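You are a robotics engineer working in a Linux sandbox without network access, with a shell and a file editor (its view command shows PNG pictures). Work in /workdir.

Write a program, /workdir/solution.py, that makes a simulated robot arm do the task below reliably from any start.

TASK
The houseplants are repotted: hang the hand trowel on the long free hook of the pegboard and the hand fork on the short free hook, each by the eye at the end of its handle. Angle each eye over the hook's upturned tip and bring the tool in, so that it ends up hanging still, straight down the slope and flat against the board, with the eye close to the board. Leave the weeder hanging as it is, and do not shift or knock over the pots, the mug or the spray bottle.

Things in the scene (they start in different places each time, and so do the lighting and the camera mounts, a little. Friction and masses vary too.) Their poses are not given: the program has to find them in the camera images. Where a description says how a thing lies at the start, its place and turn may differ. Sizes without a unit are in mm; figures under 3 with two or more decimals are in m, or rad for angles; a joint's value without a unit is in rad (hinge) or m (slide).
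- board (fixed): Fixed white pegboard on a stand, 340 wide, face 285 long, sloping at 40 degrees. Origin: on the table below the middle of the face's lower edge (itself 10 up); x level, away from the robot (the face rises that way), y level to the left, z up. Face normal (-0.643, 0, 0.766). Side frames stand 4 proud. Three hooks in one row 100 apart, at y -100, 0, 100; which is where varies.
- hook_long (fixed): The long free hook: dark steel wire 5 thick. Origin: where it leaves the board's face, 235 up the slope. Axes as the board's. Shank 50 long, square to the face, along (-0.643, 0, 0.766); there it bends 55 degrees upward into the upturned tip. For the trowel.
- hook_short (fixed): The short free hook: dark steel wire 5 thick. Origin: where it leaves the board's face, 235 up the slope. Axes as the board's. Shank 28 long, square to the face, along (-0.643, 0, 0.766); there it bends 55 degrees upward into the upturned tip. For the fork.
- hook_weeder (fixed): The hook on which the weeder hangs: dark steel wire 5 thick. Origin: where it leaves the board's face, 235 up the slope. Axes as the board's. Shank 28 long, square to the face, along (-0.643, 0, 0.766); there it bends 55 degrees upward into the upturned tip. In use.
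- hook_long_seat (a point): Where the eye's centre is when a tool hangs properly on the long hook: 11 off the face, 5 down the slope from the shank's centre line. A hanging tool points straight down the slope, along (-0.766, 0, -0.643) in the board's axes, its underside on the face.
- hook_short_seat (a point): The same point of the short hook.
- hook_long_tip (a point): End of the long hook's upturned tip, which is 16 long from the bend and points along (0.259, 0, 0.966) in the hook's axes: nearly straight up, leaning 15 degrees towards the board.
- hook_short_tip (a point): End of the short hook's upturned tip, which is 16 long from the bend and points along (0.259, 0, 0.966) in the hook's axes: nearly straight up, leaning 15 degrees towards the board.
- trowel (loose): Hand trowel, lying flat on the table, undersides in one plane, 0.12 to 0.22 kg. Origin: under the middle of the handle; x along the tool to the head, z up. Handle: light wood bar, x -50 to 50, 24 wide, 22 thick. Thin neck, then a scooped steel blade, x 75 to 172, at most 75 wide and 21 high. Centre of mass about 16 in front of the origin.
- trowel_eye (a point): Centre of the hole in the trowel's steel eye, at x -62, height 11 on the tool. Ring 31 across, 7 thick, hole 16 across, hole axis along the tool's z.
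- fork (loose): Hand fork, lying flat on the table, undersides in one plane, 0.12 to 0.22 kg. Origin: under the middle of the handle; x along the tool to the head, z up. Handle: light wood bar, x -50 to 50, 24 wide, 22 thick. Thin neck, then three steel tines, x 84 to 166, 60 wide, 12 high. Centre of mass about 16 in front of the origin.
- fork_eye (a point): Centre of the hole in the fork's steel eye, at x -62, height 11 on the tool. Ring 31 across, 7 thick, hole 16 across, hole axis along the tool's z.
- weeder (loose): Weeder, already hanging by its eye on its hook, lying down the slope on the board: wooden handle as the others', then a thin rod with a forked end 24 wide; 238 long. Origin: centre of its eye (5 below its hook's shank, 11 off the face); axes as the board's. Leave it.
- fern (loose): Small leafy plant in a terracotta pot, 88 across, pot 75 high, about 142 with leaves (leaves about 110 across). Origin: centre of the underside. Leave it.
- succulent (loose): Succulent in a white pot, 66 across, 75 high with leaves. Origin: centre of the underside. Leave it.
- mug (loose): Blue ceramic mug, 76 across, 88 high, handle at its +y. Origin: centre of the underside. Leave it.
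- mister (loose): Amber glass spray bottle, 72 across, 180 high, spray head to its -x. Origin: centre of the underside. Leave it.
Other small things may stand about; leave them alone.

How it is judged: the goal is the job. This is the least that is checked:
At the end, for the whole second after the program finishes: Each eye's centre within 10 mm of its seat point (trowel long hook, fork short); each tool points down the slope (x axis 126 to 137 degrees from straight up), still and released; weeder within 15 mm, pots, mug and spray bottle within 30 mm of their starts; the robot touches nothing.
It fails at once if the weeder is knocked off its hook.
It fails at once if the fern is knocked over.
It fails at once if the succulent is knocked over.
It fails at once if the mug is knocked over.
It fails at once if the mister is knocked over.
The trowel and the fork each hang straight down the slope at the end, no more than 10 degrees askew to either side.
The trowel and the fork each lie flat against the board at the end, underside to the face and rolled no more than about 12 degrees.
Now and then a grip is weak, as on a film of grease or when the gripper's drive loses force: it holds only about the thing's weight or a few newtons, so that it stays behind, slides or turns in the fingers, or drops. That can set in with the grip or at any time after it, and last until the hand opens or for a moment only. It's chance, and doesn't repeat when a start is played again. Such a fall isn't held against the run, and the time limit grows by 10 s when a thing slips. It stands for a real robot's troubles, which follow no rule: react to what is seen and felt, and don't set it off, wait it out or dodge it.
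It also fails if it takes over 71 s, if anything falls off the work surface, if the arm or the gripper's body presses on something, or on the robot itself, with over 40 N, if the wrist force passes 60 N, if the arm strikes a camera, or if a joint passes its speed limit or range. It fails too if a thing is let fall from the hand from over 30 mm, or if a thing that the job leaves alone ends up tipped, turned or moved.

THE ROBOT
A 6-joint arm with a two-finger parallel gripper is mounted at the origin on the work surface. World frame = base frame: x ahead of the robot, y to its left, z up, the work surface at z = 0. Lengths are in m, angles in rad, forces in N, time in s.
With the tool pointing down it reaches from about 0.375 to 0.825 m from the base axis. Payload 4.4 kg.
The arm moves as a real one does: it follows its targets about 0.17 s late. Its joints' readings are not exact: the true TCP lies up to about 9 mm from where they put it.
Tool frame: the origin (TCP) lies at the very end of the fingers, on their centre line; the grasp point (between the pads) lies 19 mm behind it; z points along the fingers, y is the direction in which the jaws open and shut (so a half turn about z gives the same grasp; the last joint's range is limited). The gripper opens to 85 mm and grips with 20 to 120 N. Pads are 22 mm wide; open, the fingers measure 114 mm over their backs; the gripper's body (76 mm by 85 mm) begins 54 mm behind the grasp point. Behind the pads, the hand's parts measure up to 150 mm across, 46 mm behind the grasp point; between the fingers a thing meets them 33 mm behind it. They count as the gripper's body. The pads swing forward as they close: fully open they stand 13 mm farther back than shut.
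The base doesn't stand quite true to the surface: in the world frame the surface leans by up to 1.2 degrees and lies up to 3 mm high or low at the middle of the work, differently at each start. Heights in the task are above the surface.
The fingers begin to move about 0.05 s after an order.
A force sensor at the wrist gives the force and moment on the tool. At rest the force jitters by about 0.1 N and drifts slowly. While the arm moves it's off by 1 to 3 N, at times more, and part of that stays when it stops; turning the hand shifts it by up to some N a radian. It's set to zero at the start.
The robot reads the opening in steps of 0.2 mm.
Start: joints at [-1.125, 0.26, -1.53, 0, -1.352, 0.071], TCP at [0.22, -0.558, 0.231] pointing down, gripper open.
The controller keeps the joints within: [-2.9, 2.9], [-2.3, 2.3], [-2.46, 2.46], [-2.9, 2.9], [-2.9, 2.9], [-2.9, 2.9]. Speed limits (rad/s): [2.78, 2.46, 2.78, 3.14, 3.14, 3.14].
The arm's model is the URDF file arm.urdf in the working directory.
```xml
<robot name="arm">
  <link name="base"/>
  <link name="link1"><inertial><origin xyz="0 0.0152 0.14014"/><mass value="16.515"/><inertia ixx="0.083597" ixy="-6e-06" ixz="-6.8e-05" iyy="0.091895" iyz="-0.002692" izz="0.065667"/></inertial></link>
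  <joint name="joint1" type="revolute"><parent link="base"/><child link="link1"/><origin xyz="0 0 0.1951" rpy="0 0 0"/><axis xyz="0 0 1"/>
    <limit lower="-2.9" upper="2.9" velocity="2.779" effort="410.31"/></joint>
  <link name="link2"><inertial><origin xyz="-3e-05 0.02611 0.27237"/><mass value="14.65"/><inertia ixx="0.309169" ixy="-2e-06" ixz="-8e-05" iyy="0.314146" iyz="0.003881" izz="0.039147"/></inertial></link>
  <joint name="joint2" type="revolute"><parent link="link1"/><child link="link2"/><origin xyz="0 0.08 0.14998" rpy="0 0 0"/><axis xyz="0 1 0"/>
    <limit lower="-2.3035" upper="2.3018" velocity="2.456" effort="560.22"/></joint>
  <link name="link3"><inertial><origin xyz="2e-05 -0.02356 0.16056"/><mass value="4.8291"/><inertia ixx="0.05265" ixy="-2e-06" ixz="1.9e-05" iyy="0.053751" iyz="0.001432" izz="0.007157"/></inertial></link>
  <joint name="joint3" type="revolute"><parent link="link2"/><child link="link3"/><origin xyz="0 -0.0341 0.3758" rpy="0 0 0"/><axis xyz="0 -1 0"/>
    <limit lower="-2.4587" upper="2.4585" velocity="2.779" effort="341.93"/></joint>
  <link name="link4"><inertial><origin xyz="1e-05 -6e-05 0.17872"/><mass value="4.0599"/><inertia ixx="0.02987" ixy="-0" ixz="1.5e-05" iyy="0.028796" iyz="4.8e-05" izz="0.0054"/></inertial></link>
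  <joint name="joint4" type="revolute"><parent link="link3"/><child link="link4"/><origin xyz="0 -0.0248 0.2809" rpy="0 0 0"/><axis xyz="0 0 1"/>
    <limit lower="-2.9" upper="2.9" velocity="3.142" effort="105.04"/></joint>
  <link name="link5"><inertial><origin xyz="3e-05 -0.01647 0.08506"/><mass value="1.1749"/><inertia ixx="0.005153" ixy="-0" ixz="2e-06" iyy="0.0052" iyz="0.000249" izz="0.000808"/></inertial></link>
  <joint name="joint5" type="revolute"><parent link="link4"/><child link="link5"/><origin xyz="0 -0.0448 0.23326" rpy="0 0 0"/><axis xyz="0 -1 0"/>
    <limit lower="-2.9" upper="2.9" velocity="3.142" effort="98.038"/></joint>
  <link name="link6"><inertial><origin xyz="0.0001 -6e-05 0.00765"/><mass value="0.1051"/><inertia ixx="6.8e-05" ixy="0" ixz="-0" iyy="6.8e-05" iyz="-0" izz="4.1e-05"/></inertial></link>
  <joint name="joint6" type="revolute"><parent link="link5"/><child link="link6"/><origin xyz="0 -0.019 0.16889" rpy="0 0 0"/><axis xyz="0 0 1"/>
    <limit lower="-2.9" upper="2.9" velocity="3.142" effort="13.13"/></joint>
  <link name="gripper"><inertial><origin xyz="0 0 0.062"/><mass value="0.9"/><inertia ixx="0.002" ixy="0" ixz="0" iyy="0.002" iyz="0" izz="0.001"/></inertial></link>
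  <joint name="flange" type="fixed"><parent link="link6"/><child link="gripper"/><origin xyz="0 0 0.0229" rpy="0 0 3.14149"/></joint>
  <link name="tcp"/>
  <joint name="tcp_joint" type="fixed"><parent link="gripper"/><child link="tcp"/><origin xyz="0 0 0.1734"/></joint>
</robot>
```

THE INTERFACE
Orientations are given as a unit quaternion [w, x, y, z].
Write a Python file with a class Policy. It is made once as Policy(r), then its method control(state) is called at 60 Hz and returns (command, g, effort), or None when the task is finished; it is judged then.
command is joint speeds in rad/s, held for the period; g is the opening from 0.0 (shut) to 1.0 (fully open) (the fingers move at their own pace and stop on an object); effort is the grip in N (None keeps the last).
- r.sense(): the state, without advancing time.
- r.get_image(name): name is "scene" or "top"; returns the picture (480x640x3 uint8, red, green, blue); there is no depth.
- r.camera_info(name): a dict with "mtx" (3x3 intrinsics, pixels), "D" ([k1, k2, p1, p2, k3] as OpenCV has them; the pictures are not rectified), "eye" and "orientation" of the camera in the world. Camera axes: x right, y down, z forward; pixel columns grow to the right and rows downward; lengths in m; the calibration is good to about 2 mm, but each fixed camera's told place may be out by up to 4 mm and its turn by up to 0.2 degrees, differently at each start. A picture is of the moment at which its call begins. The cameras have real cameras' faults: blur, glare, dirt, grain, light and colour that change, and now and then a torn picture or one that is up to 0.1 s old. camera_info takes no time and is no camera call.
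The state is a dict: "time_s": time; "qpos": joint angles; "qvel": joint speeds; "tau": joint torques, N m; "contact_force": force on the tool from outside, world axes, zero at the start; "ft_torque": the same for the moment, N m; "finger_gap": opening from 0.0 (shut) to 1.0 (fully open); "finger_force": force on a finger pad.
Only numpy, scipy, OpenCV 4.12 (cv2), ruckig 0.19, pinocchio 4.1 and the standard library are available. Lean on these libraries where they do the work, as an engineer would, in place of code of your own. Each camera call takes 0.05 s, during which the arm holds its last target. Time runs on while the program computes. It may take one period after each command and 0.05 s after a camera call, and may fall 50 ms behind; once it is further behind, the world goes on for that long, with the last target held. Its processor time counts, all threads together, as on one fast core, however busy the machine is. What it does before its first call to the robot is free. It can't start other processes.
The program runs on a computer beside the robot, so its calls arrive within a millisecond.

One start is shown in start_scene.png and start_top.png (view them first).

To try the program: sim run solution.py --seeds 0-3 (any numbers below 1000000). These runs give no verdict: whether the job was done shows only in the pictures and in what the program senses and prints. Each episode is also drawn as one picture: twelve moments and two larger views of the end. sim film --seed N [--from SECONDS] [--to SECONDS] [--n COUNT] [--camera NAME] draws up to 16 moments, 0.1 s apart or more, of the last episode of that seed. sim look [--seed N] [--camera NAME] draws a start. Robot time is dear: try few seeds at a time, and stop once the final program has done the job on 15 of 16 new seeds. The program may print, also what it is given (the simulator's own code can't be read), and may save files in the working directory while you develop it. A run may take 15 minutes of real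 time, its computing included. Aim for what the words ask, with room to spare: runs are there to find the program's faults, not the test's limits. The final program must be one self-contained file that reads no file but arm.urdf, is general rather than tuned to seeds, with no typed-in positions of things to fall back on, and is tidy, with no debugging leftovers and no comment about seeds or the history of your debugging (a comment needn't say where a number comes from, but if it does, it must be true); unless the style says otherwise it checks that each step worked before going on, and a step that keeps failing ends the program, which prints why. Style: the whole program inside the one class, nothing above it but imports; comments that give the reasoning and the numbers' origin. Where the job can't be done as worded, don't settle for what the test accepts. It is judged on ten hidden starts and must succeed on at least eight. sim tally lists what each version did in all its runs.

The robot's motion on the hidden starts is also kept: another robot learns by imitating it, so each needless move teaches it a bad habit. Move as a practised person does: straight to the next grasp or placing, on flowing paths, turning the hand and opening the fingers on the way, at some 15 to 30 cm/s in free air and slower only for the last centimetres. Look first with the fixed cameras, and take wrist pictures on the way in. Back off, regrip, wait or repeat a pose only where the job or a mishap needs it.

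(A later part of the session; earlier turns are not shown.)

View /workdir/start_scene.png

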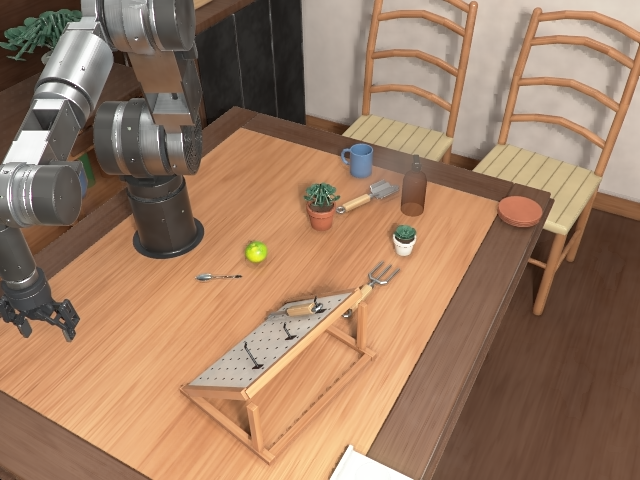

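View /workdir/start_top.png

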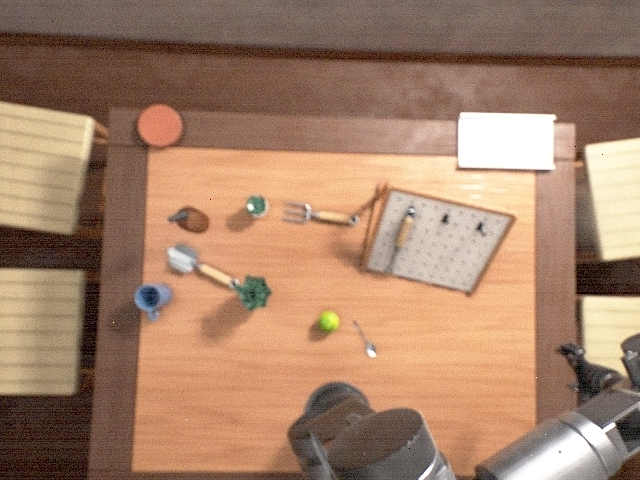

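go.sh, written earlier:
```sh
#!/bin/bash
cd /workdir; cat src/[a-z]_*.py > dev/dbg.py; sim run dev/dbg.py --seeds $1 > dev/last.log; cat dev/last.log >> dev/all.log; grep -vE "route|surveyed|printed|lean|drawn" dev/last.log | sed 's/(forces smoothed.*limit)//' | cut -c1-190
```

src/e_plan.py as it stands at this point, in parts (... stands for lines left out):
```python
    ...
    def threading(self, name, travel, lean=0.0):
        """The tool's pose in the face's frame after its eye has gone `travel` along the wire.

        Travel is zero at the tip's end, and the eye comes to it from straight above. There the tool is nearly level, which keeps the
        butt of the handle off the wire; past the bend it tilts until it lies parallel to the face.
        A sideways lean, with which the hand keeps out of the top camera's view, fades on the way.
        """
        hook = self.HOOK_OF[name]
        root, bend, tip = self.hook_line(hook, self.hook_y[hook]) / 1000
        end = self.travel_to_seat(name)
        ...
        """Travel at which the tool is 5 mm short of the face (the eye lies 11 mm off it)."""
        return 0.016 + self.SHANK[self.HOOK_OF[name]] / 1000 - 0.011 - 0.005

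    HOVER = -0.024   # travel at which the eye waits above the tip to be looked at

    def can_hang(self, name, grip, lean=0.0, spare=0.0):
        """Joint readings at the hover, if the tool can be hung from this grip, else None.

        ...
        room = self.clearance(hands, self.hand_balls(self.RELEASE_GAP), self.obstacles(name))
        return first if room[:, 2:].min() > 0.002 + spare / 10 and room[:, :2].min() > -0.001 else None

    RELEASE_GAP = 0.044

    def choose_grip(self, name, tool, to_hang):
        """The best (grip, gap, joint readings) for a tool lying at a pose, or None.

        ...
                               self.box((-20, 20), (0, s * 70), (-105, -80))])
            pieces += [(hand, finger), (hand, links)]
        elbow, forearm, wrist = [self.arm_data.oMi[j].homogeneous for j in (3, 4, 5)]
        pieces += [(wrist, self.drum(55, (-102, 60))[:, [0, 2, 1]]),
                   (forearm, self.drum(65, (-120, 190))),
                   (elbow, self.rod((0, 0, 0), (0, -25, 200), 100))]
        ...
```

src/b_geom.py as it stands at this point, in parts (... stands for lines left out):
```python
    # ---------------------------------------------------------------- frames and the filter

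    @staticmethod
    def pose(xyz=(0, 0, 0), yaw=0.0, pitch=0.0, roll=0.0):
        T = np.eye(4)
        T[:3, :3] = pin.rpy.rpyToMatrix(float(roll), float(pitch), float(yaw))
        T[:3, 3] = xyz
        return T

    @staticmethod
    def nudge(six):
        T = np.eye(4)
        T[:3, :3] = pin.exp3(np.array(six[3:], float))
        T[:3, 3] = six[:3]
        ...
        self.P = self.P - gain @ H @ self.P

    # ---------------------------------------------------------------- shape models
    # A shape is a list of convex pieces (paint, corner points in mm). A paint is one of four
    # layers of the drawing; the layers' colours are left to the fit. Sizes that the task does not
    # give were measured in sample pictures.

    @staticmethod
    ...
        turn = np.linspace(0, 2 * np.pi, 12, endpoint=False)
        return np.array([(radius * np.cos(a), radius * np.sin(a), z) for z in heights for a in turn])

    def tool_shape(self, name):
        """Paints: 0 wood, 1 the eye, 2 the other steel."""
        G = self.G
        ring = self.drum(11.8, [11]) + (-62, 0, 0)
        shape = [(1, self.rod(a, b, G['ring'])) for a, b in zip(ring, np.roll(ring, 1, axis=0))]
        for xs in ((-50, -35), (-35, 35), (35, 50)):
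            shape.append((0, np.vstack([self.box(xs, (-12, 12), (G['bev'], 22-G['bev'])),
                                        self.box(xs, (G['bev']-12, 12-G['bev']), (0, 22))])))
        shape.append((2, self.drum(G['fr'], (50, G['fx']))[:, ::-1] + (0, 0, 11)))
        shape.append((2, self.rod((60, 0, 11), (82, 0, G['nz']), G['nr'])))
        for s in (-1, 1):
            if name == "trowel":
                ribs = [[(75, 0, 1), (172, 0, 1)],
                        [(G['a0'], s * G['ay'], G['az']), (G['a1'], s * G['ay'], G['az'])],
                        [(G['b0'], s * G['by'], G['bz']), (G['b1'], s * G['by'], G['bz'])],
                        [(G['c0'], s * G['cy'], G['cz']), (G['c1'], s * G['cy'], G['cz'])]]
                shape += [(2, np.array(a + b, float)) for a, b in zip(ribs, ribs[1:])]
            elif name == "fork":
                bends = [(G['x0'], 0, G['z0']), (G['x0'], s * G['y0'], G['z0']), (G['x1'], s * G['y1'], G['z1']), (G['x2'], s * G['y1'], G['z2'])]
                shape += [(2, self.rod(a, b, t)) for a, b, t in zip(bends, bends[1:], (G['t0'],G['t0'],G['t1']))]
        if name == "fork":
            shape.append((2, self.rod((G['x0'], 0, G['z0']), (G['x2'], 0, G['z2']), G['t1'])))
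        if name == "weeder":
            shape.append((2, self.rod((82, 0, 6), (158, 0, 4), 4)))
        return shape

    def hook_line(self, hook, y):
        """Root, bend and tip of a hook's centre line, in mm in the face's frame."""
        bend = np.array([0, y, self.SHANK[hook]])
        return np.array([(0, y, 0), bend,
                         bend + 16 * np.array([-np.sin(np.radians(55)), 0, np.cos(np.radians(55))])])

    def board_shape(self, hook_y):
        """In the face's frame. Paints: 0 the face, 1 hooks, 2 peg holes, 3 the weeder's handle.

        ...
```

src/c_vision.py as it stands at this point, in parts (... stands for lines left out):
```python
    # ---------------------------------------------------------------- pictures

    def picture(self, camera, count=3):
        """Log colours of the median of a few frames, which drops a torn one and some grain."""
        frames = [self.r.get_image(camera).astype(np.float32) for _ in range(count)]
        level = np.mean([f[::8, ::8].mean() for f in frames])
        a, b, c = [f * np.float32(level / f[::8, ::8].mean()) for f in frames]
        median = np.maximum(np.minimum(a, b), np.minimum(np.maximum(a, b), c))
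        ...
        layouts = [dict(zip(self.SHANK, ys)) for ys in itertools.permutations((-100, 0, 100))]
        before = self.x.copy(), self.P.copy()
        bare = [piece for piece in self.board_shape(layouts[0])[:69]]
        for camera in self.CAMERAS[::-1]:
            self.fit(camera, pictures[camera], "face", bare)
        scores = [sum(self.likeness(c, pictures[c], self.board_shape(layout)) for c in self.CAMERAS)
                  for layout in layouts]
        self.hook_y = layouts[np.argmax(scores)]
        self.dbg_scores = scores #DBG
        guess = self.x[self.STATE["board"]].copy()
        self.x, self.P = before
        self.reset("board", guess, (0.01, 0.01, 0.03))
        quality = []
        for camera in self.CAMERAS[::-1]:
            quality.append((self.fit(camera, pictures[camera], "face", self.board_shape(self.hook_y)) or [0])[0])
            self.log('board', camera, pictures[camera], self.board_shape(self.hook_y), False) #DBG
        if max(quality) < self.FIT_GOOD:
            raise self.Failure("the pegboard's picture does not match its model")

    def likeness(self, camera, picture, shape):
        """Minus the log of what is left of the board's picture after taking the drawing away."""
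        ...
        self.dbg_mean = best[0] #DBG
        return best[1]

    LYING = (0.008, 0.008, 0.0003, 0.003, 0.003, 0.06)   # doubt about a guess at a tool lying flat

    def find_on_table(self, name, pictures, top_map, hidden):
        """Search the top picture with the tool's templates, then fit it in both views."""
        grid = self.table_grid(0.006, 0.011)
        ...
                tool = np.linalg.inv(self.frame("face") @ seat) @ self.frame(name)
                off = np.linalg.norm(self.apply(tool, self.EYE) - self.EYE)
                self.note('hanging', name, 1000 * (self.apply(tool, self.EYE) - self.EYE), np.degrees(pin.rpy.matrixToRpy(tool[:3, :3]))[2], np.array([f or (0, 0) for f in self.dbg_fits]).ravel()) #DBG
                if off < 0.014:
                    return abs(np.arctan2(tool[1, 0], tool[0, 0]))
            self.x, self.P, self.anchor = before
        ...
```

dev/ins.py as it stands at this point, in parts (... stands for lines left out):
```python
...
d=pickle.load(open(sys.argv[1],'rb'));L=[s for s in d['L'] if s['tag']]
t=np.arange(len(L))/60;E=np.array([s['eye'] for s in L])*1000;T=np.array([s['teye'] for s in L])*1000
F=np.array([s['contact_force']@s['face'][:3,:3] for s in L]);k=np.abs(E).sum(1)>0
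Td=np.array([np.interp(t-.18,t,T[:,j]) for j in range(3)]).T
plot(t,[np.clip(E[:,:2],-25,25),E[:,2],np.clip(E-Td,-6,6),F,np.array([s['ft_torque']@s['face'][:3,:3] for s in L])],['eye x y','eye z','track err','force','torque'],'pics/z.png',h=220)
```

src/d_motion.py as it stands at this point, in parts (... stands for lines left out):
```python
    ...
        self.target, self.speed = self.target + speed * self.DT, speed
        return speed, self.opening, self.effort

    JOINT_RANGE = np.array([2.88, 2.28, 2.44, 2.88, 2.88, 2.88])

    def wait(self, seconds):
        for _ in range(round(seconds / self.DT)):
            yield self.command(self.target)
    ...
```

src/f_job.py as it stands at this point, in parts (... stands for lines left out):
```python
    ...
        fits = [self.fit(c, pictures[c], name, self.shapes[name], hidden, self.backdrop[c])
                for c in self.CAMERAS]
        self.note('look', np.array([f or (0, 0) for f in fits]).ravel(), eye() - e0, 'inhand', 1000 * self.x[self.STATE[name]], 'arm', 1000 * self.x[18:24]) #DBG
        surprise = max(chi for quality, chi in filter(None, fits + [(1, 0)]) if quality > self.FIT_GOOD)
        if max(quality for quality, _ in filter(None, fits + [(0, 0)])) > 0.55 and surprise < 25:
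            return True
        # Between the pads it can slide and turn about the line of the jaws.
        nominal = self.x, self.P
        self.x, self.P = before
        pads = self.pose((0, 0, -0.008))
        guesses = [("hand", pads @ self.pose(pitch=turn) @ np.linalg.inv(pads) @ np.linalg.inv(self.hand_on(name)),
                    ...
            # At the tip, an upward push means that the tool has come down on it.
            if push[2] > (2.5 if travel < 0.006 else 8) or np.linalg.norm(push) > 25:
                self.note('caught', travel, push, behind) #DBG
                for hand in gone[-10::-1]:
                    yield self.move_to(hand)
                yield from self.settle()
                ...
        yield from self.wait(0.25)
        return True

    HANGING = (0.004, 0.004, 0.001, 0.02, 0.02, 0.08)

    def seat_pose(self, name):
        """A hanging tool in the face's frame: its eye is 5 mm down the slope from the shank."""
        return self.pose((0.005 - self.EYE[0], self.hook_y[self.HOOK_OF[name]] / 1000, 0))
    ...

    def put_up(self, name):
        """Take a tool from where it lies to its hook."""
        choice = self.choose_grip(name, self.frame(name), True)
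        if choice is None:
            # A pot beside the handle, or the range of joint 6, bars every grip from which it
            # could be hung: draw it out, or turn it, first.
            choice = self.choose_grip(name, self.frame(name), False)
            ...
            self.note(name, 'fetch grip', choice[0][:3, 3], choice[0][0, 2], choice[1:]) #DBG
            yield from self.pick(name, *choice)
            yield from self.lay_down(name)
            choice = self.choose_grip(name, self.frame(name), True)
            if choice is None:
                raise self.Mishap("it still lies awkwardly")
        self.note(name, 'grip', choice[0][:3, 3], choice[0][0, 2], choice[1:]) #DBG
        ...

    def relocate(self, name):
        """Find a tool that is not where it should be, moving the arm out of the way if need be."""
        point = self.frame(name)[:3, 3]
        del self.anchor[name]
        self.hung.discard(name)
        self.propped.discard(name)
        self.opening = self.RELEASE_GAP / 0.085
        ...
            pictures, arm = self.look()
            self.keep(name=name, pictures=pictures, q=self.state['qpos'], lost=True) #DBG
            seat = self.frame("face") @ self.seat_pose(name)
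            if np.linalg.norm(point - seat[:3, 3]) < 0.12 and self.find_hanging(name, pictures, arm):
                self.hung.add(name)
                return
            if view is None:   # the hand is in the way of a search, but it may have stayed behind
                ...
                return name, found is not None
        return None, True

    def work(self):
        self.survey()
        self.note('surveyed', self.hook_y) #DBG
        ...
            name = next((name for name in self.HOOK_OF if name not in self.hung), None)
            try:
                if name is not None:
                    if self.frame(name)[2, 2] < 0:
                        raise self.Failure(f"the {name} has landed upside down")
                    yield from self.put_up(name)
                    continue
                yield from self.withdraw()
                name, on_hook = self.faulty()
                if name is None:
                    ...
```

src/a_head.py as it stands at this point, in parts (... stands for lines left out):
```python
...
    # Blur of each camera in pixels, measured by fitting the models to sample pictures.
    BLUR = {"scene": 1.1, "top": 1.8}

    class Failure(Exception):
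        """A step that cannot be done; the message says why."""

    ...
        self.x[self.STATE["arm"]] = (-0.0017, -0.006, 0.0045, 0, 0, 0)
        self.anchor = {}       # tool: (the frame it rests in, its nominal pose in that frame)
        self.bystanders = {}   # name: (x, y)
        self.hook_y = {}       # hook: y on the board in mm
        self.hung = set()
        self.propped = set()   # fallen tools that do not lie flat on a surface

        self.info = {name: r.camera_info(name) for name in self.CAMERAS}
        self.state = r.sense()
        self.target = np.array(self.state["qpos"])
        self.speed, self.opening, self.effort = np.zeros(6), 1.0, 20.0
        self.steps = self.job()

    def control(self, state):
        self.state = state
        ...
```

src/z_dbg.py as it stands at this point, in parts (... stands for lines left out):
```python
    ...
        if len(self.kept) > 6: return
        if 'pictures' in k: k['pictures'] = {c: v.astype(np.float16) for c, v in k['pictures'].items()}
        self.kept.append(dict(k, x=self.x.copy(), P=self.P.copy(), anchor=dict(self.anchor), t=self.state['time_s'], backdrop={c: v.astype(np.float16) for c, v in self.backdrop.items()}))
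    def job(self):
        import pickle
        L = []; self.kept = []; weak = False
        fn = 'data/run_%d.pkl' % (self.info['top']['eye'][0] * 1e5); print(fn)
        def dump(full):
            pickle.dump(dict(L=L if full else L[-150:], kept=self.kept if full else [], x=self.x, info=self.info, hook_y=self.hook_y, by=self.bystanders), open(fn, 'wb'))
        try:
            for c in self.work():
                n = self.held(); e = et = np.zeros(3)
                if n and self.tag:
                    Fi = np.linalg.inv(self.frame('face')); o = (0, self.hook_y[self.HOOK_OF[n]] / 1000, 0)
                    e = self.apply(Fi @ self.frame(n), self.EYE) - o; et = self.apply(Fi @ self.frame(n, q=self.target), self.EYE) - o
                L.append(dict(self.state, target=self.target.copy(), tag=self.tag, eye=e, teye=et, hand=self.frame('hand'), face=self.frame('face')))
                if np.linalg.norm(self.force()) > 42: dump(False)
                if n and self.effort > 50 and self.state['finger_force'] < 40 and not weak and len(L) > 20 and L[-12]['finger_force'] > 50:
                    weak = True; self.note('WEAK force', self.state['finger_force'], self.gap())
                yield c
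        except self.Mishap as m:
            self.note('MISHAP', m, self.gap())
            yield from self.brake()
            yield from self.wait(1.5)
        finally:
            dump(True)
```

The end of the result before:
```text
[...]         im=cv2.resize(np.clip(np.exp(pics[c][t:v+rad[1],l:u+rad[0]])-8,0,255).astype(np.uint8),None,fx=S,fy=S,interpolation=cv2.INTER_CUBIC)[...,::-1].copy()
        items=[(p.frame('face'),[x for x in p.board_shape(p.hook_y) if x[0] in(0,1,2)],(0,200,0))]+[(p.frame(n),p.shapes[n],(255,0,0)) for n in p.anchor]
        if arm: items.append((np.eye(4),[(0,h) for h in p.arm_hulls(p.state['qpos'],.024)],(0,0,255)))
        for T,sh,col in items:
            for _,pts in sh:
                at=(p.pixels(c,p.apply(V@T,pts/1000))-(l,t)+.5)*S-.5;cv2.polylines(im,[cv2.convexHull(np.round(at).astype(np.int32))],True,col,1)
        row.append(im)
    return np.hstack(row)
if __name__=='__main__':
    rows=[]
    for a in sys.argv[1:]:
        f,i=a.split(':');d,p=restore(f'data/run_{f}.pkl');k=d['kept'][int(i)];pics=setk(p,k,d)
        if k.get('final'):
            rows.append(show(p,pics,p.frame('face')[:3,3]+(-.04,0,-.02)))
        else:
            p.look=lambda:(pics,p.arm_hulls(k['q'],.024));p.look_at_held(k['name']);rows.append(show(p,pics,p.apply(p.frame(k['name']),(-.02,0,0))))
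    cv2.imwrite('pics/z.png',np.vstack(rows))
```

```bash
cd /workdir; sed -n 58,232p src/c_vision.py
```

```bash
cd /workdir; export OMP_NUM_THREADS=1 OPENBLAS_NUM_THREADS=1; sed -i 's/self.drum(55, (-102, 60))/self.drum(60, (-35, 125))/' src/e_plan.py; cat src/[a-z]_*.py > dev/dbg.py; python3 dev/kv.py 41484:1 41518:1 47156:1
```

View /workdir/pics/z.png

```text

    def cover(self, camera, world_shape, window, margin):
        """Mask of the pixels that a shape given in world mm covers, grown by a margin in pixels."""
        if not world_shape:
            return np.zeros(window[:1:-1], bool)
        drawn = self.draw(camera, [(0, p) for p in world_shape], np.linalg.inv(self.frame(camera)),
                          window, fine=1)
        return cv2.dilate(drawn, np.ones((2 * margin + 1,) * 2)) > 0

    def scenery(self):
        """Convex hulls, in world mm, of the board and of the bystanders found so far."""
        table, face = self.frame("table"), self.frame("face")
        hulls = [1000 * self.apply(face, self.box((-55, 238), (-184, 184), (-12, 4)) / 1000)]
        for name, (x, y) in self.bystanders.items():
            radius, height = self.BYSTANDERS[name]
            hulls.append(1000 * self.apply(table, self.drum(radius, (0, height)) + (x, y, 0)))
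        return hulls

    def fit(self, camera, picture, name, shape, hidden=(), backdrop=None):
        """Align a drawn shape with the picture and, if they match, tell the filter.

        Both sides are band-passed, and each paint's colour is a free linear coefficient, so the
        light does not matter. The filter's covariance is the prior of the Gauss-Newton steps.
        hidden: hulls to leave out. backdrop: a picture of the same place without the shape.
        Returns the share of the picture's detail that the shape explains and the chi-square of
        the correction, or None if too little of the shape is in view.
        """
        def in_camera(x):
            return np.linalg.inv(self.frame(camera, x)) @ self.frame(name, x)

        REACH = 10   # pixels
        start = in_camera(self.x)
        _, H = self.linearise(lambda x: self.difference(start, in_camera(x)))
        # What the drawing gets wrong does not average out. Allow 0.5 mm and 4 mrad for that, and
        # 1 % along the line of sight, where only the apparent size tells.
        prior = H @ self.P @ H.T + np.diag([0.0005 ** 2] * 3 + [0.004 ** 2] * 3)
        sight = start[:3, 3] @ start[:3, :3]
        prior[:3, :3] += 0.01 ** 2 * np.outer(sight, sight)
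        stiffness = np.linalg.inv(prior)

        at = self.pixels(camera, self.apply(start, np.vstack([p for _, p in shape]) / 1000))
        low = np.maximum(at.min(0).astype(int) - REACH - 5, 0)
        high = np.minimum(at.max(0).astype(int) + REACH + 6, picture.shape[1::-1])
        if min(high - low) < 3 * REACH:
            return None
        window = (*low.tolist(), *(high - low).tolist())
        crop = np.s_[low[1]:high[1], low[0]:high[0]]
        clear = ~self.cover(camera, hidden, window, 1)
        weight = clear.astype(np.float32)[..., None]
        is_board = name == "face"
        # A tool on the white face is swamped by its own shadow, which greyness does not see.
        used = 1 if not is_board and self.anchor[name][0] == "face" else 2

        def blur(image, sigma):
            return cv2.GaussianBlur(image, (0, 0), sigma).reshape(image.shape)

        def channels(image):
            # Colour is more blurred than brightness; one more pixel of blur evens that out.
            return np.dstack([image[crop][..., 2] - image[crop][..., 0], blur(image[crop][..., 1], 1.0)])

        def drawn(step):
            return blur(self.draw(camera, shape, start @ self.nudge(step), window, not is_board),
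                        self.BLUR[camera])

        outline = drawn(np.zeros(6)).sum(2) > 0.2
        in_view = (outline & clear).sum() / max(outline.sum(), 1)
        if in_view < 0.1 or (backdrop is None and in_view < 0.3):
            return None
        near = (cv2.dilate(outline.astype(np.uint8), np.ones((9, 9))) > 0) & clear

        def band(image, sharp):
            fine, broad = [blur(image * weight, s)[near] / blur(weight, s)[near]
                           for s in (sharp, 4.0)]
            return fine - broad

        def layers(step, sharp):
            paints = drawn(step)
            # Bright parts bloom: a layer along the edges keeps that from passing for nearness.
            whole = paints.sum(2, keepdims=True)
            extra = [whole * (1 - whole)]
            if backdrop is not None:
                extra.append((channels(backdrop) - channels(backdrop).mean((0, 1))) * (1 - whole))
            return band(np.dstack([paints] + extra), sharp)

        # The prior can be several pixels out, so first slide the drawing over the picture.
        def detail(image):
            return (blur(image, 0.8) - blur(image, 4.0)) * weight

        changed = detail(channels(picture) - (0 if backdrop is None else channels(backdrop)))
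        paints = detail(drawn(np.zeros(6)))[REACH:-REACH, REACH:-REACH]
        gram = np.tensordot(paints, paints, ((0, 1), (0, 1))) + 1e-3 * np.eye(paints.shape[2])
        gain = 0
        for c in range(used):
            match = np.dstack([cv2.matchTemplate(changed[..., c], paints[..., p], cv2.TM_CCORR)
                               for p in range(paints.shape[2])])
            gain += np.sum(match @ np.linalg.inv(gram) * match, 2) / np.sum(changed[..., c][near] ** 2)
        to_pixels = self.info[camera]["mtx"][0, 0] / start[2, 3] * np.c_[
            (np.c_[np.eye(2), -start[:2, 3] / start[2, 3]]) @ start[:3, :3], np.zeros((2, 3))]
        spread = np.linalg.inv(to_pixels @ prior @ to_pixels.T)
        shifts = np.dstack(np.meshgrid(*[np.arange(-REACH, REACH + 1)] * 2))
        gain[np.sum(shifts @ spread * shifts, 2) > 5 ** 2] = 0
        shift = shifts.reshape(-1, 2)[gain.argmax()]
        step = np.zeros(6)
        step[:3] = np.linalg.pinv(to_pixels[:, :3]) @ shift

        probes = np.diag([0.0012] * 3 + [0.015] * 3)   # each moves the drawing by about half a pixel
        for sharp, rounds in ((1.5, 4), (0.4, 4)):
            seen = band(channels(picture), sharp)
            slopes = np.array([(layers(step + p, sharp) - layers(step - p, sharp)) / (2 * p.sum())
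                               for p in probes])
            trust = np.ones_like(seen)
            for _ in range(rounds):
                A = layers(step, sharp)
                normal, pull, explained = np.zeros((6, 6)), np.zeros(6), []
                for c in range(used):
                    weighted = A.T * trust[:, c]
                    solver = np.linalg.inv(weighted @ A + 1e-3 * np.eye(A.shape[1])) @ weighted
                    colour = solver @ seen[:, c]
                    rest = seen[:, c] - A @ colour
                    J = (slopes @ colour).T
                    J -= A @ (solver @ J)
                    variance = np.average(rest ** 2, weights=trust[:, c]) + 1e-5
                    trust[:, c] = 1 / (1 + rest ** 2 / (6 * variance))
                    # Neighbouring pixels err together: about 25 of them count as one reading.
                    weighted = J.T * trust[:, c] / (25 * variance)
                    normal += weighted @ J
                    pull += weighted @ rest
                    explained.append(1 - np.sum(rest ** 2) / (np.sum(seen[:, c] ** 2) + 1e-9))
                step += np.linalg.solve(normal + stiffness, pull - stiffness @ step)
        self.dbg = dict(window=window, step=step, T=start @ self.nudge(step), sd=np.sqrt(np.diag(np.linalg.inv(normal + stiffness))), ex=explained, layers=layers, seen=seen, trust=trust, slopes=slopes, shape=shape, stiff=stiffness, chi=step @ stiffness @ step) #DBG
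        if max(explained) > self.FIT_GOOD:
            gain = self.P @ H.T @ stiffness
            self.x = self.x + gain @ step
            self.P = self.P - gain @ (prior - np.linalg.inv(normal + stiffness)) @ gain.T
        return max(explained), step @ stiffness @ step

    FIT_GOOD = 0.4

    # ---------------------------------------------------------------- finding things

    def find_board(self, pictures):
        """Search the arm's reach for the white face's outline, then tell the hooks apart."""
        grey = {c: cv2.GaussianBlur(p[..., 2] - p[..., 0], (0, 0), 1) for c, p in pictures.items()}
        face = np.linalg.inv(self.frame("board")) @ self.frame("face")

        def contrast(places, margin, count):
            t = (np.arange(count) + 0.5) / count
            rims = [[(x, y, 0) for x in 0.285 * t - 0.05 for y in (-0.17 - m, 0.17 + m)]
                    + [(x, y, 0) for y in 0.34 * t - 0.17 for x in (-0.05 - m, 0.235 + m)]
                    for m in (-margin, margin)]
            rim = self.apply(face, np.vstack(rims))
            flat = (places[:, :1] + 1j * places[:, 1:2]
                    + np.exp(1j * places[:, 2:]) * (rim[:, 0] + 1j * rim[:, 1]))
            points = np.dstack(np.broadcast_arrays(flat.real, flat.imag, rim[:, 2]))
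            values = sum(self.sample(c, grey[c], points) for c in self.CAMERAS)
            return values @ np.repeat([1, -1], 4 * count) / (8 * count)

        # The board faces the robot to within some 50 degrees.
        places = np.array([(r * np.cos(a), r * np.sin(a), a + turn)
                           for r in np.arange(0.3, 0.66, 0.025) for a in np.arange(-1.2, 1.2, 0.05)
                           for turn in np.arange(-0.9, 0.91, 0.12)])
        place = places[contrast(places, 0.022, 4).argmax()]
        around = self.box(*[np.linspace(-1, 1, 7)] * 3) * (1, 1, 5)
        for margin in (0.018, 0.010, 0.005):
            places = place + margin * around
            scores = contrast(places, margin, 10)
            place = places[scores.argmax()]
        if scores.max() < 0.1:
            raise self.Failure("the pegboard is not to be seen")
        self.reset("board", place, (0.01, 0.01, 0.03))

        # The face alone gives the pose well enough to compare the six orders of the hooks.
        layouts = [dict(zip(self.SHANK, ys)) for ys in itertools.permutations((-100, 0, 100))]
        before = self.x.copy(), self.P.copy()
        bare = [piece for piece in self.board_shape(layouts[0])[:69]]
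```

```text
look [0.71  3.385 0.    0.   ] [ 1.377  2.692 -1.891] inhand [ -0.408   0.53   -2.142  -3.768 -21.399  -9.719] arm [-5.227 -9.856  4.843 -1.062 -2.741  0.387]
look [0.678 0.548 0.858 8.133] [-0.459 -1.288 -0.337] inhand [ 0.529 -0.201 -1.48  17.345 -8.589  7.574] arm [ 1.082 -4.205  2.522 -0.12  -0.309 -0.499]
look [0.798 7.353 0.882 4.944] [ 2.069 -0.754 -1.171] inhand [ 0.172  0.168 -2.674  5.099 10.749  4.151] arm [ 0.994 -6.858  5.62  -0.973  0.756 -0.683]
```

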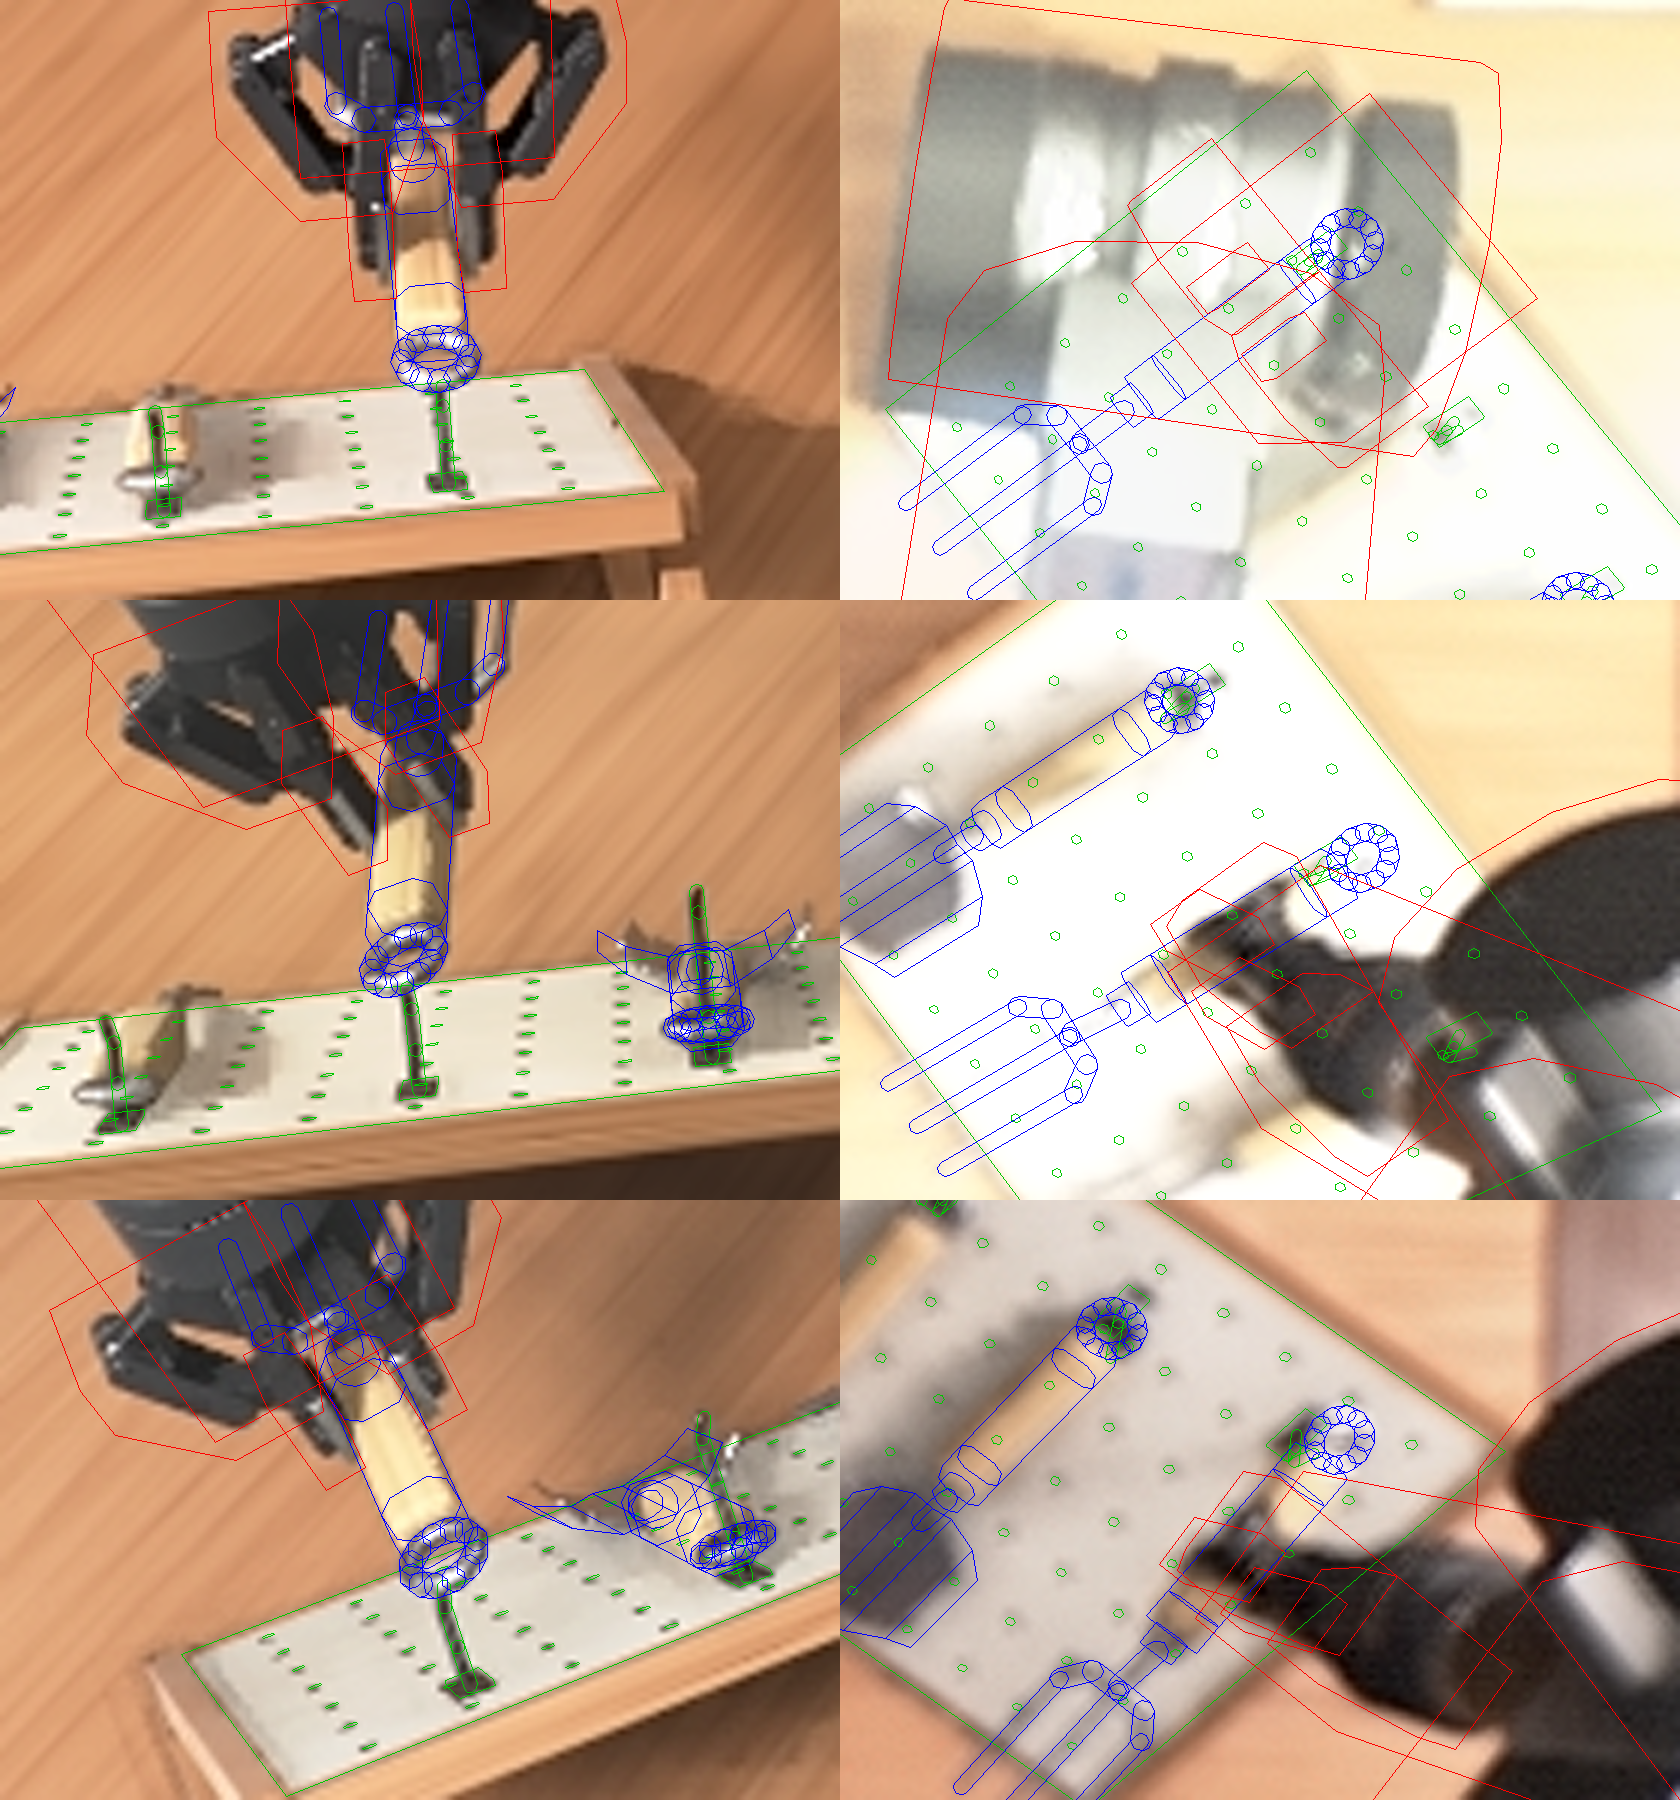

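```bash
cd /workdir; cp -r src data/src_backup1; cat > /tmp/ed.py <<'EOF'
import re
def sub(fn, a, b):
    s=open('src/'+fn).read(); assert s.count(a)==1,(fn,a,s.count(a)); open('src/'+fn,'w').write(s.replace(a,b))
def between(fn,a,b,new):
    s=open('src/'+fn).read(); i=s.index(a); j=s.index(b,i) if b else len(s); open('src/'+fn,'w').write(s[:i]+new+s[j:])
EOF
cat > /tmp/e1.py <<'EOF'
exec(open('/tmp/ed.py').read())
between('b_geom.py','    def tool_shape','    def hook_line','''    def tool_shape(self, name):
        """Paints: 0 wood, 1 the eye, 2 the other steel."""
        ring = self.drum(11.8, [11]) + (-62, 0, 0)
        shape = [(1, self.rod(a, b, 4)) for a, b in zip(ring, np.roll(ring, 1, axis=0))]
        for xs in ((-50, -35), (-35, 35), (35, 50)):   # the handle, with bevelled edges
            shape.append((0, np.vstack([self.box(xs, (-12, 12), (5, 17)),
                                        self.box(xs, (-7, 7), (0, 22))])))
        shape.append((2, self.drum(8.4, (50, 61))[:, ::-1] + (0, 0, 11)))   # ferrule
        shape.append((2, self.rod((60, 0, 11), (82, 0, 6), 5)))             # neck
        for s in (-1, 1):
            if name == "trowel":
                ribs = [[(75, 0, 1), (172, 0, 1)], [(74, s * 11, 0.5), (165, s * 11, 0.5)],
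                        [(77, s * 28, 9), (149, s * 28, 9)], [(84, s * 38, 18), (139, s * 38, 18)]]
                shape += [(2, np.array(a + b, float)) for a, b in zip(ribs, ribs[1:])]
            elif name == "fork":
                bends = [(84.4, 0, 8), (84.4, s * 16.5, 8), (96, s * 26, 7.5), (163, s * 26, 3)]
                shape += [(2, self.rod(*tine)) for tine in zip(bends, bends[1:], (4.7, 4.7, 3.5))]
        if name == "fork":
            shape.append((2, self.rod((84.4, 0, 8), (163, 0, 3), 3.5)))
        if name == "weeder":
            shape.append((2, self.rod((82, 0, 6), (158, 0, 4), 4)))
        return shape

''')
between('b_geom.py','    def board_shape',None,'''    def board_shape(self, hook_y=None):
        """In the face's frame, back to front; without hook_y, the bare board.

        Paints: 0 the face, 1 hooks, 2 peg holes, 3 and 4 the weeder's wood and steel. The side
        frames (-1) are wood like the table and only hide what is behind them.
        """
        shape = [(0, self.box((-50, 236), (-171, 171), [0]))]
        shape += [(2, self.drum(2.5, [0])[::2] + (39.4 * row - 27.5, 35 * column, 0))
                  for row in range(7) for column in range(-4, 5)]
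        shape += [(-1, self.box((-50, 235), (s * 171, s * 182), (0, 4))) for s in (-1, 1)]
        shape += [(1, self.box((-12.5, 12.5), (y - 6, y + 6), (0, 2))) for y in (-100, 0, 100)]
        if hook_y is None:
            return shape
        over_weeder = []
        for hook, y in hook_y.items():
            root, bend, tip = self.hook_line(hook, y)
            waist = root + (0, 0, 14)
            shape.append((1, self.rod(root, waist, 2.3)))
            over_weeder += [(1, self.rod(waist, bend, 2.3)), (1, self.rod(bend, tip, 2.3))]
        weeder = [(3 if paint == 0 else 4, points + (67, hook_y["weeder"], 0))
                  for paint, points in self.tool_shape("weeder")]
        return shape + weeder[::-1] + over_weeder

''')
sub('b_geom.py','''(paint, corner points in mm). A paint is one of four
    # layers of the drawing; the layers' colours are left to the fit. Sizes that the task does not
    # give were measured in sample pictures.''','''(paint, corner points in mm). A paint is a layer of the
    # drawing, whose colour is left to the fit. Sizes that the task does not give were measured in
    # sample pictures.''')
between('c_vision.py','    G = dict(',None,'')
sub('c_vision.py','''def picture(self, camera, count=3):
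        """Log colours of the median of a few frames''','''def picture(self, camera):
        """Log colours of the median of three frames''')
sub('c_vision.py','in range(count)]\n        level','in range(3)]\n        level')
sub('c_vision.py','''        bare = [piece for piece in self.board_shape(layouts[0])[:69]]
''','')
sub('c_vision.py','"face", bare)','"face", self.board_shape())')
sub('c_vision.py','''        quality = []
        for camera in self.CAMERAS[::-1]:
            quality.append((self.fit(camera, pictures[camera], "face", self.board_shape(self.hook_y)) or [0])[0])
            self.log('board', camera, pictures[camera], self.board_shape(self.hook_y), False) #DBG
        if max(quality) < self.FIT_GOOD:''','''        shape = self.board_shape(self.hook_y)
        fits = [self.fit(c, pictures[c], "face", shape) for c in self.CAMERAS[::-1]]
        if max(self.qualities(fits)) < self.FIT_GOOD:''')
sub('c_vision.py','''    FIT_GOOD = 0.4
''','''    @staticmethod
    def qualities(fits):
        return [fit[0] for fit in fits if fit] or [0.0]
''')
sub('c_vision.py','''            fits = []
            for camera in self.CAMERAS[::-1]:
                fits.append(self.fit(camera, pictures[camera], name, self.shapes[name], hidden,
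                                     backdrop and backdrop[camera]))
                self.log(name, camera, pictures[camera], self.shapes[name], True) #DBG
            quality = [fit[0] for fit in fits if fit] or [0]
''','''            fits = [self.fit(c, pictures[c], name, self.shapes[name], hidden, backdrop and backdrop[c])
                    for c in self.CAMERAS[::-1]]
            quality = self.qualities(fits)
''')
sub('c_vision.py','''    LYING = (0.008, 0.008, 0.0003, 0.003, 0.003, 0.06)   # doubt about a guess at a tool lying flat

''','')
sub('c_vision.py','if off < 0.014:','if off < 0.02:   # so high on the slope only the hook can be holding it')
sub('c_vision.py','REACH = 10   # pixels','REACH = 10   # pixels by which the prior may be out')
sub('d_motion.py','''    JOINT_RANGE = np.array([2.88, 2.28, 2.44, 2.88, 2.88, 2.88])

''','')
sub('e_plan.py','''    RELEASE_GAP = 0.044

''','')
sub('e_plan.py','''    HOVER = -0.024   # travel at which the eye waits above the tip to be looked at

''','')
sub('e_plan.py','''        Travel is zero at the tip's end, and the eye comes to it from straight above. There the tool is nearly level, which keeps the
        butt of the handle off the wire; past the bend it tilts until it lies parallel to the face.
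        A sideways lean, with which the hand keeps out of the top camera's view, fades on the way.
''','''        Travel is zero at the tip's end, and the eye comes to it from straight above. There the
        tool is nearly level, which keeps the butt of the handle off the wire; round the bend it
        tilts until it lies parallel to the face. A sideways lean, with which the hand keeps out of
        the top camera's view, fades on the way.
''')
sub('f_job.py','''    HANGING = (0.004, 0.004, 0.001, 0.02, 0.02, 0.08)

''','')
sub('a_head.py','''    class Failure''','''    # A fit counts if the drawing explains this share of the picture's detail around it.
    FIT_GOOD = 0.4
    # Doubt (shift and turn) about a guess at a tool that lies flat, and at one that hangs.
    LYING = (0.008, 0.008, 0.0003, 0.003, 0.003, 0.06)
    HANGING = (0.004, 0.004, 0.001, 0.02, 0.02, 0.08)

    JOINT_RANGE = np.array([2.88, 2.28, 2.44, 2.88, 2.88, 2.88])   # the controller's, less 0.02
    HOVER = -0.024         # the eye waits 24 mm above the tip to be looked at
    RELEASE_GAP = 0.044    # 10 mm to each side of the handle, and clear of the next tool

    class Failure''')
sub('a_head.py','''        self.hook_y = {} ''','''        self.mug_handle = 0.0  # its bearing from the mug
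        self.hook_y = {} ''')
sub('a_head.py','''
        self.info =''','''        self.last_lay = None   # anchor of the tool in hand before it was taken
        self.lost_at = None    # where a missing tool was last believed to be
        self.bare = {}         # camera: picture with the free hooks still empty
        self.backdrop = {}     # camera: picture of the scene without the tool in hand

        self.info =''')
sub('a_head.py','self.steps = self.job()','self.steps = self.job()\n        self.steps = self.dbg_job() #DBG')
sub('z_dbg.py','def job(self)','def dbg_job(self)')
sub('z_dbg.py','self.work()','self.job()')
sub('f_job.py','''        surprise = max(chi for quality, chi in filter(None, fits + [(1, 0)]) if quality > self.FIT_GOOD)
        if max(quality for quality, _ in filter(None, fits + [(0, 0)])) > 0.55 and surprise < 25:
            return True
        # Between the pads it can slide and turn about the line of the jaws.
        nominal = self.x, self.P
''','''        # With six degrees of freedom, a chi-square over 25 is no accident.
        surprised = any(fit and fit[0] > self.FIT_GOOD and fit[1] > 25 for fit in fits)
        if max(self.qualities(fits)) > 0.55 and not surprised:
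            return True
        # Between the pads it can slide and turn about the line of the jaws.
''')
sub('f_job.py','''        point = self.frame(name)[:3, 3]
        del self.anchor[name]
''','''        if name in self.anchor:
            self.lost_at = self.frame(name)[:3, 3]
            del self.anchor[name]
        point = self.lost_at
''')
sub('f_job.py','''            if np.linalg.norm(point - seat[:3, 3]) < 0.12 and self.find_hanging(name, pictures, arm):
''','''            near_hook = np.linalg.norm(point - seat[:3, 3]) < 0.12
            if near_hook and self.find_hanging(name, pictures, arm) is not None:
''')
sub('f_job.py','for hand in gone[-10::-1]:','for hand in gone[::-1][9:]:   # the arm is 10 periods behind its target')
between('f_job.py','    def work(self)',None,'''    def job(self):
        self.survey()
        self.note('surveyed', self.hook_y) #DBG
        setbacks, troubled = 0, False
        while setbacks <= 4:
            try:
                if troubled:
                    yield from self.recover(name)
                    troubled = False
                for name in self.HOOK_OF:
                    if name not in self.hung:
                        yield from self.put_up(name)
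                yield from self.withdraw()
                name, on_hook = self.faulty()
                if name is None:
                    print(f"Both tools are seen to hang well at {self.state['time_s']:.1f} s.")
                    return
                if not on_hook:
                    raise self.Mishap("it is not seen on its hook")
                setbacks += 1
                yield from self.straighten(name)
            except self.Mishap as reason:
                setbacks, troubled = setbacks + 1, True
                print(f"Setback with the {name} at {self.state['time_s']:.1f} s: {reason}")
        yield from self.brake()
        raise self.Failure(f"too many setbacks, the last with the {name}")
''')
sub('f_job.py','''        choice = self.choose_grip(name, self.frame(name), True)
        if choice is None:
            # A pot''','''        if self.frame(name)[2, 2] < 0:
            raise self.Failure(f"the {name} has landed upside down")
        choice = self.choose_grip(name, self.frame(name), True)
        if choice is None:
            # A pot''')
EOF
python3 /tmp/e1.py && dev/go.sh 9,11,14,15
```

```text
seed 9: ran (42.49 s, 3.81 s of it while the program computed)
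  peaks : {'wrist_N': 15.63, 'joint_speed': 0.49}
    data/run_44365.pkl
    0.0 trowel grip [0.023 0.    0.006] 0.1392 (0.064, array([ 0.776,  0.664, -1.498, -0.155, -1.01 , -1.453]))
    9.6 touch -0.0058 [ 0.001  0.013 -0.001]
    10.2 gap 0.0235 20.9098 [-0.415  0.243  2.442]
    13.9 look [0.708 2.104 0.709 5.441] [ 3.859 -1.762 -0.344] inhand [  0.86   -0.006  -2.478   7.888 -11.01   -6.013] arm [ -0.397 -10.666   5.911  -0.267  -0.744   0.43 ]
    17.4 waited 0.0
    18.1 tug [ 6.222  0.005 14.764]
    18.3 fork grip [0.016 0.    0.004] 0.0 (0.064, array([ 0.343,  0.284, -2.018,  0.003, -0.868,  2.614]))
    22.5 gap 0.0235 20.4962 [1.023 1.63  6.95 ]
    Setback with the fork at 23.1 s: it slipped out of the fingers
    26.3 fallen [0.457 0.107 0.003] [-0.097 -0.003  0.865] 0.7334
    26.3   side 0.8129
    26.3   side 0.5882
    26.3 fork grip [0.016 0.    0.004] 0.0 (0.064, array([ 0.341,  0.275, -2.028,  0.003, -0.867,  2.621]))
    30.8 gap 0.0235 20.6924 [ 0.309 -1.327 13.495]
    34.9 look [0.636 0.78  0.953 2.227] [ 1.326  0.083 -0.073] inhand [  0.251   0.016  -2.718  -1.225 -11.8    -3.445] arm [ -0.556 -10.253   4.922  -0.68   -1.662   0.663]
    38.3 waited 0.0
    39.0 tug [ 4.716  0.337 15.802]
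    40.9 hanging trowel [ 2.577 -9.862 -2.043] 2.5581 [0.579 5.567 0.73  6.722]
    40.9 hanging fork [  0.953 -11.116  -0.684] -0.4872 [ 0.712 10.536  0.64   2.409]
    Both tools are seen to hang well at 40.9 s.
seed 11: ran (34.43 s, 2.25 s of it while the program computed)
  peaks : {'wrist_N': 16.12, 'joint_speed': 0.31}
    data/run_41484.pkl
    0.0 trowel grip [-0.035  0.     0.008] 0.2756 (0.064, array([ 0.627,  0.56 , -1.673, -0.081, -1.19 , -0.221]))
    8.4 touch -0.005 [-0.    -0.002 -0.004]
    9.1 gap 0.0235 19.6692 [0.928 1.71  5.611]
    12.9 look [0.847 2.396 0.343 0.235] [-1.684  4.04  -1.834] inhand [  0.962   0.37   -0.809   1.484 -17.187  -1.11 ] arm [ -4.804 -10.259   6.456  -2.3    -1.469  -0.197]
    16.5 waited 0.2
    17.3 tug [ 6.579  0.121 15.081]
    17.5 fork grip [-0.01   0.     0.004] 0.0 (0.064, array([ 0.843,  0.537, -1.686, -0.004, -0.937,  1.359]))
    22.6 gap 0.0235 19.515 [0.831 0.29  7.727]
    26.7 look [0.786 2.409 0.    0.   ] [ 1.497  2.493 -1.026] inhand [ -0.366   0.596  -3.944  -1.858 -16.333  -6.21 ] arm [ -5.64  -10.212   4.823  -1.933  -3.23    0.171]
    30.1 waited 0.2167
    31.2 tug [ 8.285 -0.152 16.367]
    32.9 hanging trowel [ 0.548 -5.013 -0.566] 2.7255 [0.698 0.827 0.624 5.52 ]
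    32.9 hanging fork [ 5.662 -5.741 -0.27 ] 0.1191 [0.761 3.529 0.765 4.717]
    Both tools are seen to hang well at 32.9 s.
seed 14: ran (42.04 s, 2.77 s of it while the program computed)
  peaks : {'wrist_N': 29.86, 'joint_speed': 0.47}
    data/run_43643.pkl
    0.0 trowel fetch grip [0.016 0.    0.004] 0.0 (0.064, array([ 0.832,  0.616, -1.553, -0.01 , -0.977, -0.01 ]))
    9.3 touch -0.003 [ 0.001 -0.009 -0.003]
    9.9 gap 0.0235 20.0092 [-0.316  0.988 -0.221]
    12.7 trowel grip [0.017 0.    0.006] 0.1392 (0.064, array([ 0.863,  0.525, -1.711, -0.092, -0.791, -2.667]))
    17.1 gap 0.0233 19.8404 [-0.269  2.124  2.488]
    21.3 look [0.685 4.668 0.756 1.897] [10.555 -2.44   3.118] inhand [  5.227  -0.198  -5.717   9.4   -21.895 -10.877] arm [ 0.034 -7.717  2.07   0.616 -3.441  0.785]
    25.4 waited 0.0833
    26.6 tug [ 9.708 -0.031 16.615]
    26.8 fork grip [0.016 0.    0.004] 0.0 (0.064, array([ 0.16 ,  0.624, -1.539, -0.009, -0.975,  1.201]))
    30.3 gap 0.0235 19.7939 [1.344 0.448 4.083]
    34.7 look [0.537 0.658 0.869 4.632] [-2.231  1.968  0.657] inhand [-1.094  0.495 -1.33  16.479 -3.826 -9.244] arm [-0.171 -7.092  3.434  1.117 -2.566  1.48 ]
    38.0 waited 0.0
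    38.8 tug [ 5.089  0.125 15.513]
    40.5 hanging trowel [-2.796 -6.728 -1.201] 2.2403 [0.834 2.862 0.706 2.113]
    40.5 hanging fork [-2.347 -6.962 -0.901] 0.2534 [0.823 4.267 0.682 1.01 ]
    Both tools are seen to hang well at 40.5 s.
seed 15: ran (32.12 s, 2.51 s of it while the program computed)
  peaks : {'wrist_N': 37.18, 'joint_speed': 0.28}
    data/run_41863.pkl
    0.0 trowel grip [0.017 0.    0.006] 0.1392 (0.064, array([ 0.775,  0.605, -1.538,  0.132, -1.09 ,  0.767]))
    9.5 touch -0.0057 [-0.002 -0.003  0.02 ]
    10.1 gap 0.0235 20.3012 [1.205 0.845 0.518]
    11.7 WEAK force 31.2473 0.0231
    14.3 look [0.895 4.014 0.776 7.321] [ 1.333 -0.733 -4.947] inhand [ -0.191   0.161  -3.326  -7.989 -21.293 -24.687] arm [-0.242 -9.25   5.764  0.511 -0.03   1.747]
    17.9 waited 0.1167
    18.5 tug [ 2.622  0.346 15.478]
    18.7 fork grip [0.017 0.    0.006] 0.1392 (0.064, array([ 0.061,  0.462, -1.778,  0.114, -1.028,  0.558]))
    22.1 gap 0.0235 21.0729 [-3.259 -1.461 23.815]
    24.8 look [0.866 1.446 0.876 6.888] [-0.832  1.759  1.068] inhand [  1.072   0.309  -2.181 -30.12   -8.864  -0.348] arm [-1.333 -9.813  5.864  1.505 -0.52   1.503]
    28.2 waited 0.0667
    28.9 tug [ 3.269  0.076 15.901]
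    30.6 hanging trowel [-0.708 -4.632 -1.723] 1.4245 [0.797 2.277 0.748 5.301]
    30.6 hanging fork [ 1.958 -3.623 -1.018] 0.1511 [0.905 2.025 0.87  5.024]
    Both tools are seen to hang well at 30.6 s.
4 run
```

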